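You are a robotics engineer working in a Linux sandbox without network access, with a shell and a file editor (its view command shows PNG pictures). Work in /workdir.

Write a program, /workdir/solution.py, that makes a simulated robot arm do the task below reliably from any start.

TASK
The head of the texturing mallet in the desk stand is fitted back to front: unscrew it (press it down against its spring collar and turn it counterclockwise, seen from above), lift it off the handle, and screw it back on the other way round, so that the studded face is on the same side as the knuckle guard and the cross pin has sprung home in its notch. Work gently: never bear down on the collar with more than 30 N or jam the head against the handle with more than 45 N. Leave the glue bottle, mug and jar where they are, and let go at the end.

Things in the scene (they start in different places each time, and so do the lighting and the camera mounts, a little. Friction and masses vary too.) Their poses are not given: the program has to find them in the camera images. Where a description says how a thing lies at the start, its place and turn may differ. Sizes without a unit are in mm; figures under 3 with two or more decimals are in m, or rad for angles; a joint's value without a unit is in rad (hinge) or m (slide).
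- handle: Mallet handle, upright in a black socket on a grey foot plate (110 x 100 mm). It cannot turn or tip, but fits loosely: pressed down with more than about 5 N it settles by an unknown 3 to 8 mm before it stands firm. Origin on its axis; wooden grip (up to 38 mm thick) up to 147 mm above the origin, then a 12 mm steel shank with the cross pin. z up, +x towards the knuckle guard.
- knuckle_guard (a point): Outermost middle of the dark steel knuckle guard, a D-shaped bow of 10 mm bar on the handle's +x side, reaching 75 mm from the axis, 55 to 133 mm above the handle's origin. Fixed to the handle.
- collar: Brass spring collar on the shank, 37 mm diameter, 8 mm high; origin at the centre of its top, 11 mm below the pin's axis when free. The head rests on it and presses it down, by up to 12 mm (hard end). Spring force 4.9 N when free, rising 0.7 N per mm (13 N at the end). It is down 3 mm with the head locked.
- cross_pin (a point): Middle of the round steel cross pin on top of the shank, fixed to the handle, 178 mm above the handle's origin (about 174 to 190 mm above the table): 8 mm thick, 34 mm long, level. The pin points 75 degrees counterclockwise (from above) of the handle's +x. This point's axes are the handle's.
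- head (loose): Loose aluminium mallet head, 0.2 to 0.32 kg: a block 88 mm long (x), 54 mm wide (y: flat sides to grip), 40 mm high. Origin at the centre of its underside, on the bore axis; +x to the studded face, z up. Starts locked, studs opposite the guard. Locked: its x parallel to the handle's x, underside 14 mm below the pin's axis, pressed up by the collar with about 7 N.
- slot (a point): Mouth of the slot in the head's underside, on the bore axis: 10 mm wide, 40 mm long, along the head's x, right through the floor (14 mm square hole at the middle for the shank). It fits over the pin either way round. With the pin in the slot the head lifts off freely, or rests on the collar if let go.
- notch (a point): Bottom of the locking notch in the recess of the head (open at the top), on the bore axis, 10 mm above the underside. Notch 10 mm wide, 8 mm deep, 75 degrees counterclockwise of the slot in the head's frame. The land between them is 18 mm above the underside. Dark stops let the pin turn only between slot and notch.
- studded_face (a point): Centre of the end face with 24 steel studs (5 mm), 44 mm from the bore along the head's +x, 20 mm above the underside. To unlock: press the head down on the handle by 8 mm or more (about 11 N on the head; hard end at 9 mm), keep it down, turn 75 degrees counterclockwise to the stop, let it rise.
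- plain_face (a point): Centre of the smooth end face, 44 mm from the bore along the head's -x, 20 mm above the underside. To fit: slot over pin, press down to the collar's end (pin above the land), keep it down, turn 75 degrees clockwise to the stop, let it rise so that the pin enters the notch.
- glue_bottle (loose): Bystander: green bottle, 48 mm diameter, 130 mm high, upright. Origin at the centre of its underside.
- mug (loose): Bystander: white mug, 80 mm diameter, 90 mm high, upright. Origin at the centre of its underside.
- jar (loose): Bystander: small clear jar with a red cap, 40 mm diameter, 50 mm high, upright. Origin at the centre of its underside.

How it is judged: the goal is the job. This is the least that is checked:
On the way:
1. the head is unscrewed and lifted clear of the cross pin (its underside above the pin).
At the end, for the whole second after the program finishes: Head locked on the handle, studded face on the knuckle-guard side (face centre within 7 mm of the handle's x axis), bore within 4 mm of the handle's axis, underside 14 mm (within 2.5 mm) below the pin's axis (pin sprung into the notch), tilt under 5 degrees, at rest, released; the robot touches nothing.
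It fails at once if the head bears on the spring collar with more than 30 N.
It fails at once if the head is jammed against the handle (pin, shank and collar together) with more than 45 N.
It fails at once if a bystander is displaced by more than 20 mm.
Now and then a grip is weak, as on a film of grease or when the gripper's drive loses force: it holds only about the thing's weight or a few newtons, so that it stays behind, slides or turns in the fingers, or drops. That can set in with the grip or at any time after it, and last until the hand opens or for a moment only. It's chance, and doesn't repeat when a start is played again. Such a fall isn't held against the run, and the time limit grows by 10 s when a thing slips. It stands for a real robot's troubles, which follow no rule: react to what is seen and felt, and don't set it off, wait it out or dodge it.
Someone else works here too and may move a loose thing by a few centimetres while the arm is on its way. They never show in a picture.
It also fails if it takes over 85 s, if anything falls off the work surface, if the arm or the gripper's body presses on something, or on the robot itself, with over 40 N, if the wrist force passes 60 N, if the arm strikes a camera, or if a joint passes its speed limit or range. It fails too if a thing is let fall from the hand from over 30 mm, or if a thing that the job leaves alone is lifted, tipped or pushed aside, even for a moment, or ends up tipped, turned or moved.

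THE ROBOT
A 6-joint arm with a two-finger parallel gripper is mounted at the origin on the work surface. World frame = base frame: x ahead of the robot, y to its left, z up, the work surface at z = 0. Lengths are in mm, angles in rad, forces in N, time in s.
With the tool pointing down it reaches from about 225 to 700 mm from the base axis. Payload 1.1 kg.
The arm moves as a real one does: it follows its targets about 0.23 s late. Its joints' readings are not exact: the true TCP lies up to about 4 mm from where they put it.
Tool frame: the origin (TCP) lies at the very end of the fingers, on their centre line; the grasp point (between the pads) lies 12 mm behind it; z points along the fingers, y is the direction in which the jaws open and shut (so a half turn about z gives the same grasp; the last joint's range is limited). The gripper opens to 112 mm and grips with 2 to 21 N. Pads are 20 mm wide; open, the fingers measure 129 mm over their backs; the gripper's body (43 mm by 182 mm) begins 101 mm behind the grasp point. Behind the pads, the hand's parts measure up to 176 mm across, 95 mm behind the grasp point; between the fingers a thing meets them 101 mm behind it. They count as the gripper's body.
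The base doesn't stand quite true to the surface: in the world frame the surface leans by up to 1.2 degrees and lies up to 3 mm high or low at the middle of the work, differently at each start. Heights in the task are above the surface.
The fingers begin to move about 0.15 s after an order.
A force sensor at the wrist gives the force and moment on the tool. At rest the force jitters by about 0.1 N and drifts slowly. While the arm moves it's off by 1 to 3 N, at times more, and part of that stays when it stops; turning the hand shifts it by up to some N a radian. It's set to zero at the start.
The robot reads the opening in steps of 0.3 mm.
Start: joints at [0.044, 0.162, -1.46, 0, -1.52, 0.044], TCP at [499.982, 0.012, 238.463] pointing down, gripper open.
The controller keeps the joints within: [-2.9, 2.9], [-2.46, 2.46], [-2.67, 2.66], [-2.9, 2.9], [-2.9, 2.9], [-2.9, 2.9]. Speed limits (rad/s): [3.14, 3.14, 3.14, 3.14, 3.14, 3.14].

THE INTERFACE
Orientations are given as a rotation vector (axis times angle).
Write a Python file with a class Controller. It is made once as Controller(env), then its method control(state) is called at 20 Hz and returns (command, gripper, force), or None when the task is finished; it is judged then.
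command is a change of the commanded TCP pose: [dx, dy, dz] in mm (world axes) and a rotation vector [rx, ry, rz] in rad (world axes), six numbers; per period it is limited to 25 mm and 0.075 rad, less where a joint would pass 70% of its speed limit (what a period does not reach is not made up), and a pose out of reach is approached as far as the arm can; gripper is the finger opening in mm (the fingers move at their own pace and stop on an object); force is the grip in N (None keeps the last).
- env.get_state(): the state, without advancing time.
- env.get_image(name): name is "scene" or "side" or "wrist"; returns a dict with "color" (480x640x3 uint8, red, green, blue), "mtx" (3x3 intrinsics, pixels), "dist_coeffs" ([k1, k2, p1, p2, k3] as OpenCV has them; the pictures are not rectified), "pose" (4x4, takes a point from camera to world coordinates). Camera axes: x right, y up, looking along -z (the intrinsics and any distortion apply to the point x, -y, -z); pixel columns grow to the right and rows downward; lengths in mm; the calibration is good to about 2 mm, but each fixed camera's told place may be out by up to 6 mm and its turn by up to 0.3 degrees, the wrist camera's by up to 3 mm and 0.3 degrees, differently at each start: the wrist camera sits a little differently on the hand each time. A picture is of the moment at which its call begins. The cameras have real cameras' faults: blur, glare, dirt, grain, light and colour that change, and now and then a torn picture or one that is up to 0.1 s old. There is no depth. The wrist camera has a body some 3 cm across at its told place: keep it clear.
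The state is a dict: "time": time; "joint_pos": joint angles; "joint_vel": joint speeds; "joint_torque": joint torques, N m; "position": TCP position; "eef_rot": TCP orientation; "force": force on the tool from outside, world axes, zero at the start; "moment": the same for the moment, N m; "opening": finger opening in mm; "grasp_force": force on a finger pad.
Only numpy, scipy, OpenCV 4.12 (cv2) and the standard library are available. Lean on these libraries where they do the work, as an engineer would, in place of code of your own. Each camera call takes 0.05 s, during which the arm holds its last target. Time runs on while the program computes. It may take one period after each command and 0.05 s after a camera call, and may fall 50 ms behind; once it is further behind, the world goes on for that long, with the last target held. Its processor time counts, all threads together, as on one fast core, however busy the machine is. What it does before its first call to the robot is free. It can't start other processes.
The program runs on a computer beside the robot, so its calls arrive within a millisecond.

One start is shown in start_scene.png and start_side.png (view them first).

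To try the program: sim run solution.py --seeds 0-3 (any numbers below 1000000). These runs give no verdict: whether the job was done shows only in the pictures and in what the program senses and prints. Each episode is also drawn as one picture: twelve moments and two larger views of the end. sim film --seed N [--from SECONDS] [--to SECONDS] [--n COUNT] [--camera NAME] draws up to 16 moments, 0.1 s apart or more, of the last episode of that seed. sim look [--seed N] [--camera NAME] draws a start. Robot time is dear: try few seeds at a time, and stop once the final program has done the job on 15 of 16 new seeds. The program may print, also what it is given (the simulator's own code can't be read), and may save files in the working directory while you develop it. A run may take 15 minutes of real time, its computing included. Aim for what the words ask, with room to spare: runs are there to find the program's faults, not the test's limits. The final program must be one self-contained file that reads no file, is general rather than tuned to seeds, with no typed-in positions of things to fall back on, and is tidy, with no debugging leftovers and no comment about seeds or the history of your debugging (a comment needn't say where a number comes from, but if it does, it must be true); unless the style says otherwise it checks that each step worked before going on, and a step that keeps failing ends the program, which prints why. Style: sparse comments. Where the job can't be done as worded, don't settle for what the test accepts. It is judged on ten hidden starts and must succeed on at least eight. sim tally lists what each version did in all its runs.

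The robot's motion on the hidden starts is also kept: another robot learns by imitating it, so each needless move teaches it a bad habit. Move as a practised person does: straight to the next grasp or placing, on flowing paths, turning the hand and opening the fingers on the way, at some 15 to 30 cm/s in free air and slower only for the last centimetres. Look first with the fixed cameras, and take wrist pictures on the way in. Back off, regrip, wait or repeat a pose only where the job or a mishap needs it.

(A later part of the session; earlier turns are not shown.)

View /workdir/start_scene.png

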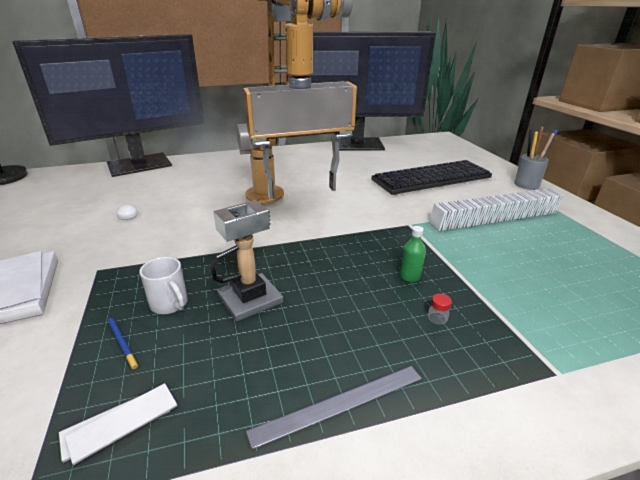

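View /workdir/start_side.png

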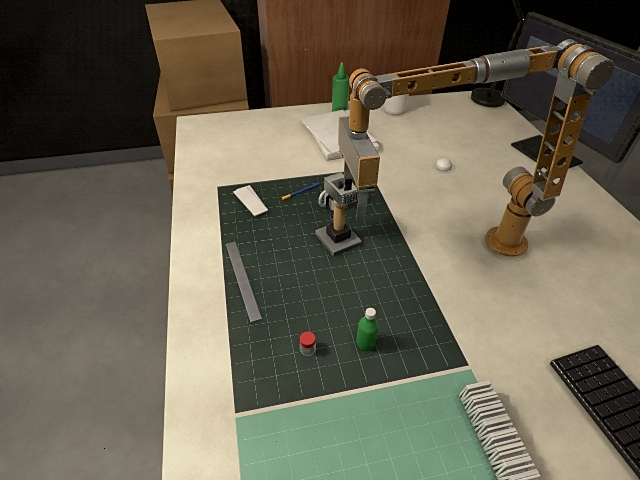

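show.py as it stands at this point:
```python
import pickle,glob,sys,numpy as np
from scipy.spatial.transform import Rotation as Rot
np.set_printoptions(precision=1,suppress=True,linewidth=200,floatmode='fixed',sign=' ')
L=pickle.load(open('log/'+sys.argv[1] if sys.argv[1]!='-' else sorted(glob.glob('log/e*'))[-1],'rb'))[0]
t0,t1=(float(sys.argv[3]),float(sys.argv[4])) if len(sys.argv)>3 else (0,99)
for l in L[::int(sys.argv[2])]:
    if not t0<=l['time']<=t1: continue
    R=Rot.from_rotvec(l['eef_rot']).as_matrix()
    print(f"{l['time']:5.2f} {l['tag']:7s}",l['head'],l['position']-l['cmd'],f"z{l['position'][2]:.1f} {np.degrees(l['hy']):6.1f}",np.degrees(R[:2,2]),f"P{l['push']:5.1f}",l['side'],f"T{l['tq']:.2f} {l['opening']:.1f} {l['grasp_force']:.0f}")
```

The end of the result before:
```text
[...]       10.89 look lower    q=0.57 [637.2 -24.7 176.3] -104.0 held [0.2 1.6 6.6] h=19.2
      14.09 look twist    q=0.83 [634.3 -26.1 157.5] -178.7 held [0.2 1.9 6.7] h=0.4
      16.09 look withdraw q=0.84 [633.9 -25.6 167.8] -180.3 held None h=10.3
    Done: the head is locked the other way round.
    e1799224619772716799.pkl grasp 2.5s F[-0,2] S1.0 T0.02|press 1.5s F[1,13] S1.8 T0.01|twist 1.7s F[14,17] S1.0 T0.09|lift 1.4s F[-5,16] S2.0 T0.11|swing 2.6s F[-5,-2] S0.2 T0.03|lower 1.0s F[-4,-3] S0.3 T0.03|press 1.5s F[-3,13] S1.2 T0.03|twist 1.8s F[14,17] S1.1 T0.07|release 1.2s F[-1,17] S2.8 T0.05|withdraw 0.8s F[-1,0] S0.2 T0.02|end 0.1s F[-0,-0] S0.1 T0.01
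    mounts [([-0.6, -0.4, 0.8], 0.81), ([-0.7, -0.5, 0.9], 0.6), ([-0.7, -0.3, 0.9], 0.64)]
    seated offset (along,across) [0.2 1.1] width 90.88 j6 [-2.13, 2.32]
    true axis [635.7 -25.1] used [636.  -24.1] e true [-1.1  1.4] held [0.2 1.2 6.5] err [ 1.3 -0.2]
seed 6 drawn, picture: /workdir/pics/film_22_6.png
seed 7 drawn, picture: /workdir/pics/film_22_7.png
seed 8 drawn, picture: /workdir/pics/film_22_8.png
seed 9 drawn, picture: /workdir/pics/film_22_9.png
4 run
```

```bash
cd /workdir; python3 show.py e1799224618138053503.pkl 1 5.4 8;  python3 show.py e1799224624293291245.pkl 2 10.3 14
```

```text
 5.42 twist   [ 495.1   63.2  157.3] [ 1.7 -2.7 11.1] z164.0   72.5 [ 0.2 -0.2] P 16.6 [-0.7  0.8] T0.02 90.9 21
 5.47 twist   [ 495.0   63.2  157.3] [ 1.8 -2.8 11.1] z164.0   73.2 [ 0.2 -0.2] P 16.9 [-0.7  0.9] T0.01 90.9 21
 5.53 twist   [ 495.0   63.2  157.3] [ 1.8 -2.8 11.1] z164.0   73.7 [ 0.2 -0.2] P 16.7 [-0.6  0.9] T0.01 90.9 21
 5.58 lift    [ 494.8   63.1  157.4] [ 1.8 -2.9  8.8] z164.0   73.9 [ 0.2 -0.2] P 16.7 [-0.5  0.9] T0.01 90.9 21
 5.67 lift    [ 494.7   63.1  157.4] [ 1.8 -3.0  6.6] z164.0   74.3 [ 0.3 -0.2] P 16.7 [-0.4  0.9] T0.02 90.9 21
 5.72 lift    [ 494.7   63.1  157.4] [ 1.8 -3.0  4.3] z164.0   74.3 [ 0.3 -0.2] P 16.4 [-0.4  0.9] T0.01 90.9 21
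 5.78 lift    [ 494.7   63.1  157.4] [ 1.9 -3.1  2.1] z164.0   74.4 [ 0.3 -0.2] P 16.0 [-0.4  0.8] T0.02 90.9 21
 5.83 lift    [ 494.7   63.1  157.4] [ 1.9 -3.1 -0.1] z164.1   74.4 [ 0.3 -0.2] P 15.1 [-0.3  0.7] T0.01 90.9 21
 5.88 lift    [ 494.7   63.1  157.4] [ 1.9 -3.2 -2.3] z164.1   74.4 [ 0.3 -0.2] P 13.7 [-0.3  0.5] T0.01 90.9 21
 5.92 lift    [ 494.7   63.1  157.5] [ 1.9 -3.2 -4.6] z164.1   74.5 [ 0.3 -0.2] P 11.8 [-0.2  0.3] T0.02 90.9 21
 5.97 lift    [ 494.7   63.1  157.8] [ 1.9 -3.3 -6.5] z164.4   74.4 [ 0.3 -0.2] P 10.1 [-0.1  0.6] T0.02 90.9 21
 6.03 lift    [ 494.7   63.1  158.9] [ 1.9 -3.3 -7.7] z165.5   74.4 [ 0.3 -0.2] P  9.2 [ 0.1  0.5] T0.02 90.9 21
 6.08 lift    [ 494.7   63.1  160.2] [ 1.9 -3.3 -8.6] z166.9   74.4 [ 0.3 -0.2] P  8.5 [ 0.2  0.3] T0.02 90.9 21
 6.12 lift    [ 494.7   63.1  161.5] [ 1.9 -3.3 -9.6] z168.1   74.4 [ 0.2 -0.2] P  7.4 [ 0.3  0.4] T0.03 90.9 21
 6.17 lift    [ 494.7   62.9  162.6] [  1.8  -3.5 -10.7] z169.2   74.5 [ 0.2 -0.2] P  6.4 [ 0.4  0.2] T0.03 90.9 21
 6.22 lift    [ 494.7   62.8  163.9] [  1.8  -3.7 -11.6] z170.6   74.6 [ 0.2 -0.2] P  5.7 [ 0.3  0.4] T0.04 90.9 21
 6.28 lift    [ 494.7   62.8  165.4] [  1.8  -3.7 -12.4] z172.0   74.6 [ 0.2 -0.2] P  4.8 [ 0.2  0.4] T0.04 90.9 21
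 6.33 lift    [ 494.6   62.7  166.8] [  1.7  -3.8 -13.2] z173.5   74.6 [ 0.2 -0.2] P  3.6 [ 0.6  0.1] T0.04 90.9 21
 6.38 lift    [ 494.2   62.4  168.4] [  1.2  -4.1 -13.9] z175.1   74.7 [ 0.1 -0.2] P  2.5 [ 0.9  0.1] T0.04 90.9 21
 6.42 lift    [ 493.5   61.9  169.8] [  0.4  -4.6 -14.7] z176.5   74.6 [-0.1 -0.2] P  0.5 [ 0.7 -0.1] T0.03 90.9 21
 6.47 lift    [ 492.3   61.6  169.9] [ -0.8  -4.8 -16.6] z176.5   74.6 [-0.3 -0.3] P -2.2 [ 0.9 -0.9] T0.05 90.9 21
 6.53 lift    [ 491.8   61.6  171.4] [ -1.3  -4.7 -16.8] z178.1   74.6 [-0.4 -0.3] P -3.5 [ 1.2 -1.5] T0.06 90.9 21
 6.58 lift    [ 492.1   61.8  173.9] [ -1.2  -4.4 -15.2] z180.6   74.7 [-0.4 -0.4] P -3.5 [ 1.0 -1.5] T0.05 90.9 21
 6.62 lift    [ 492.6   62.2  176.9] [ -0.7  -3.8 -12.5] z183.6   74.7 [-0.3 -0.4] P -3.1 [ 1.0 -1.8] T0.06 90.9 21
 6.67 lift    [ 493.4   62.8  179.9] [-0.1 -3.2 -9.7] z186.6   74.7 [-0.1 -0.3] P -2.8 [ 1.3 -2.2] T0.07 90.9 21
 6.72 lift    [ 493.6   63.9  182.8] [ 0.1 -1.9 -7.0] z189.5   74.7 [-0.0 -0.2] P -2.3 [ 1.0 -1.8] T0.05 90.9 21
 6.78 lift    [ 493.3   67.0  184.9] [-0.2  1.1 -5.1] z191.5   74.6 [-0.0  0.2] P -1.7 [ 0.3 -0.3] T0.03 90.9 21
 6.83 lift    [ 493.1   68.9  186.1] [-0.4  3.1 -4.1] z192.8   74.7 [-0.0  0.2] P -2.1 [ 0.0  0.2] T0.04 90.9 21
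 6.88 swing   [ 492.8   70.5  187.0] [-1.3  5.5 -3.1] z193.7   74.8 [-0.0  0.2] P -2.4 [-0.1  0.5] T0.04 90.9 21
 6.97 swing   [ 492.9   68.5  188.4] [-1.7  4.4 -1.6] z195.2   74.8 [-0.0  0.1] P -2.4 [-0.1  0.7] T0.04 90.9 21
 7.03 swing   [ 492.8   67.6  188.9] [-2.3  4.2 -1.2] z195.7   74.8 [-0.1  0.1] P -2.5 [ 0.0  0.0] T0.03 90.9 21
 7.08 swing   [ 492.7   66.8  189.3] [-2.9  4.0 -0.8] z196.1   74.6 [-0.1  0.1] P -2.7 [-0.1 -0.0] T0.03 90.9 21
 7.12 swing   [ 493.2   66.1  189.6] [-2.6  3.8 -0.4] z196.4   73.8 [-0.1  0.1] P -2.7 [-0.0 -0.0] T0.03 90.9 21
 7.17 swing   [ 493.8   65.6  190.2] [-2.2  3.4  0.1] z197.0   72.2 [ 0.0  0.1] P -2.3 [ 0.1  0.0] T0.04 90.9 21
 7.22 swing   [ 494.3   65.0  190.7] [-1.8  2.8  0.6] z197.4   69.9 [ 0.1  0.1] P -2.5 [ 0.0  0.0] T0.05 90.9 21
 7.28 swing   [ 494.7   64.3  191.1] [-1.4  2.2  1.0] z197.9   67.1 [ 0.1  0.1] P -3.3 [-0.0 -0.0] T0.04 90.9 21
 7.33 swing   [ 495.1   63.8  191.5] [-1.1  1.5  1.4] z198.2   63.8 [ 0.1  0.1] P -3.9 [ 0.0 -0.0] T0.04 90.9 21
 7.38 swing   [ 495.4   63.2  191.7] [-0.8  1.0  1.7] z198.5   60.2 [ 0.2  0.1] P -3.9 [ 0.0 -0.0] T0.03 90.9 21
 7.42 swing   [ 495.6   62.7  191.9] [-0.6  0.5  1.9] z198.7   56.4 [ 0.2  0.1] P -3.3 [ 0.0 -0.0] T0.03 90.9 21
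 7.47 swing   [ 495.8   62.4  192.1] [-0.5  0.1  2.0] z198.9   52.5 [ 0.2  0.1] P -1.9 [ 0.0 -0.1] T0.03 90.9 21
 7.53 swing   [ 495.9   62.3  192.2] [-0.4 -0.0  2.1] z198.9   48.5 [ 0.2  0.1] P -1.1 [-0.0 -0.1] T0.02 90.9 21
 7.58 swing   [ 495.9   62.2  192.2] [-0.4 -0.1  2.1] z199.0   44.5 [ 0.2  0.1] P -1.6 [-0.0 -0.0] T0.02 90.9 21
 7.62 swing   [ 496.0   62.1  192.3] [-0.5 -0.2  2.2] z199.0   40.4 [ 0.2  0.1] P -2.8 [ 0.0 -0.0] T0.02 90.9 21
 7.67 swing   [ 495.9   61.9  192.3] [-0.5 -0.4  2.2] z199.1   36.3 [ 0.2  0.1] P -2.8 [-0.0 -0.0] T0.01 90.9 21
 7.72 swing   [ 495.9   61.8  192.3] [-0.6 -0.5  2.3] z199.1   32.1 [ 0.2  0.1] P -2.5 [-0.0  0.0] T0.01 90.9 21
 7.78 swing   [ 495.9   61.7  192.4] [-0.7 -0.6  2.3] z199.2   28.0 [ 0.2  0.1] P -2.5 [-0.0  0.0] T0.01 90.9 21
 7.83 swing   [ 495.9   61.6  192.3] [-0.7 -0.7  2.3] z199.1   23.8 [ 0.2  0.1] P -1.8 [-0.0 -0.0] T0.01 90.9 21
 7.88 swing   [ 495.9   61.5  192.3] [-0.7 -0.7  2.2] z199.1   19.6 [ 0.2  0.1] P -1.9 [-0.0 -0.0] T0.00 90.9 21
 7.92 swing   [ 495.9   61.4  192.3] [-0.7 -0.8  2.2] z199.1   15.5 [ 0.2  0.1] P -2.6 [-0.0 -0.0] T0.01 90.9 21
 7.97 swing   [ 496.0   61.3  192.3] [-0.7 -0.9  2.2] z199.1   11.3 [ 0.2  0.1] P -2.4 [ 0.0 -0.0] T0.01 90.9 21
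10.39 release [ 453.4   58.3  180.6] [ 0.1 -0.4  4.0] z186.2 -105.0 [ 0.0 -0.0] P -2.4 [ 0.1 -0.3] T0.06 90.9 21
10.54 release [ 453.4   58.3  178.0] [ 0.0 -0.3  1.4] z183.7 -105.1 [-0.0 -0.0] P -2.3 [ 0.1 -0.3] T0.05 90.9 21
10.64 release [ 454.1   58.4  177.8] [ 0.7 -0.1  1.2] z183.5 -105.1 [ 0.1  0.0] P -0.6 [ 0.1 -0.3] T0.05 93.7 0
10.74 grasp   [ 454.5   58.7  177.5] [ 1.1  0.3 -7.8] z183.4 -105.1 [ 0.2  0.0] P -0.1 [ 0.1 -0.2] T0.06 105.5 0
10.84 grasp   [ 454.5   58.7  177.5] [  0.8   0.1 -22.8] z183.4 -105.1 [ 0.2  0.0] P -0.0 [ 0.2 -0.2] T0.06 110.8 0
10.94 grasp   [ 454.5   58.7  177.5] [ -1.4  -0.2 -34.4] z186.1 -105.1 [-0.3 -0.1] P -0.3 [ 0.1 -0.2] T0.06 111.6 0
11.04 grasp   [ 454.5   58.7  177.5] [ -0.7   0.4 -32.9] z196.7 -105.1 [-0.3 -0.1] P  0.1 [ 0.2 -0.2] T0.05 111.6 0
11.14 grasp   [ 454.5   58.7  177.5] [  0.1   0.6 -22.3] z210.2 -105.1 [-0.1 -0.0] P  0.6 [ 0.2 -0.2] T0.05 111.6 0
11.24 grasp   [ 454.5   58.7  177.5] [  0.4   0.6 -11.2] z221.3 -105.1 [-0.0 -0.0] P  0.1 [ 0.2 -0.2] T0.05 111.6 0
11.34 grasp   [ 454.5   58.7  177.5] [ 0.4  0.6 -4.7] z227.8 -105.1 [ 0.0 -0.0] P  0.5 [ 0.2 -0.2] T0.05 111.6 0
11.44 grasp   [ 454.5   58.7  177.5] [ 0.1  0.6 -2.0] z230.5 -105.1 [ 0.0 -0.0] P  0.2 [ 0.2 -0.2] T0.05 108.8 0
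11.54 grasp   [ 454.5   58.7  177.5] [-0.0  0.5 -0.9] z231.6 -105.1 [-0.0 -0.0] P  1.0 [ 0.2 -0.1] T0.05 97.0 0
11.64 grasp   [ 454.5   58.7  177.5] [-0.1  0.5 -0.5] z232.0 -105.1 [-0.0 -0.0] P  0.4 [ 0.2 -0.2] T0.05 86.3 0
11.74 grasp   [ 454.5   58.7  177.5] [-0.1  0.5 -0.3] z232.2 -105.1 [-0.0 -0.0] P -0.2 [ 0.2 -0.1] T0.05 84.2 0
11.84 grasp   [ 454.5   58.7  177.5] [-0.2  0.5 -0.3] z232.3 -105.1 [-0.0 -0.0] P  0.6 [ 0.2 -0.1] T0.05 84.0 0
11.94 grasp   [ 454.5   58.7  177.5] [-0.2  0.5 -0.2] z232.3 -105.1 [-0.0 -0.0] P  0.6 [ 0.2 -0.1] T0.04 84.0 0
12.04 grasp   [ 454.5   58.7  177.5] [-0.2  0.5 -0.2] z232.3 -105.1 [-0.1 -0.0] P  0.1 [ 0.2 -0.1] T0.03 84.0 0
12.14 grasp   [ 454.5   58.7  177.5] [-0.2  0.5  2.8] z232.3 -105.1 [-0.1 -0.0] P  0.6 [ 0.1 -0.0] T0.03 84.0 0
12.24 grasp   [ 454.5   58.7  177.5] [-0.2  0.5  9.1] z232.3 -105.1 [-0.1 -0.0] P  0.1 [ 0.1 -0.1] T0.03 84.0 0
12.34 grasp   [ 454.5   58.7  177.5] [ 1.2  0.7  9.6] z232.1 -105.1 [ 0.2  0.0] P  0.4 [ 0.1 -0.0] T0.03 84.0 0
12.49 grasp   [ 453.3   58.5  172.3] [ 2.0  0.9  8.9] z228.4 -104.7 [ 0.3  0.0] P  0.2 [ 0.0 -0.0] T0.02 84.0 0
12.59 grasp   [ 453.3   58.5  172.3] [  2.8   1.0  20.7] z226.8 -104.7 [ 0.3  0.1] P  0.4 [ 0.1 -0.0] T0.03 84.0 0
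12.69 grasp   [ 453.3   58.5  172.3] [  2.2   0.8  30.8] z222.5 -104.7 [ 0.3  0.0] P  0.7 [ 0.0 -0.0] T0.02 84.0 0
12.79 grasp   [ 453.3   58.5  172.3] [  1.4   0.5  31.1] z213.6 -104.7 [ 0.3  0.0] P  0.6 [ 0.0 -0.1] T0.01 84.0 0
12.89 grasp   [ 453.3   58.5  172.3] [  0.6   0.3  22.0] z201.3 -104.7 [ 0.1  0.0] P -0.1 [ 0.0  0.0] T0.01 84.0 0
12.99 grasp   [ 453.3   58.5  172.3] [  0.1   0.1  11.2] z190.6 -104.7 [ 0.0  0.0] P -0.1 [ 0.0 -0.0] T0.02 84.0 0
13.09 grasp   [ 453.3   58.5  172.3] [-0.1 -0.0  4.8] z184.2 -104.7 [-0.0 -0.0] P -0.6 [ 0.0 -0.0] T0.02 84.0 0
13.24 grasp   [ 453.3   58.5  171.2] [ 0.0 -0.0  1.4] z180.7 -105.4 [ 0.0  0.0] P -0.1 [ 0.1 -0.0] T0.02 84.0 0
13.34 grasp   [ 453.3   58.5  171.2] [ 0.1  0.0  0.7] z180.0 -105.4 [ 0.0  0.0] P  0.0 [-0.0  0.0] T0.00 84.0 0
13.44 grasp   [ 453.3   58.5  171.2] [ 0.1  0.0  0.4] z179.7 -105.4 [ 0.0  0.0] P  0.1 [-0.0  0.0] T-0.00 81.2 0
13.54 grasp   [ 453.3   58.5  171.2] [ 0.1 -0.0  0.2] z179.5 -105.4 [ 0.0  0.0] P  0.1 [ 0.0 -0.0] T-0.01 69.4 0
13.64 grasp   [ 453.3   58.5  171.2] [ 0.1 -0.0  0.1] z179.5 -105.4 [ 0.0  0.0] P  0.0 [ 0.0 -0.0] T0.00 56.3 0
13.79 press   [ 453.5   58.5  172.1] [ 0.1 -0.1  3.1] z179.4 -105.4 [ 0.0  0.0] P  0.1 [-0.1  0.0] T-0.00 54.0 21
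13.89 press   [ 453.5   58.5  172.0] [ 0.1 -0.0  6.0] z179.4 -105.4 [ 0.0  0.0] P  1.1 [-0.0 -0.0] T0.00 54.0 21
13.99 press   [ 453.5   58.5  171.5] [ 0.1 -0.0  8.1] z178.9 -105.4 [ 0.0  0.0] P  2.9 [-0.2  0.1] T-0.00 54.0 21
```

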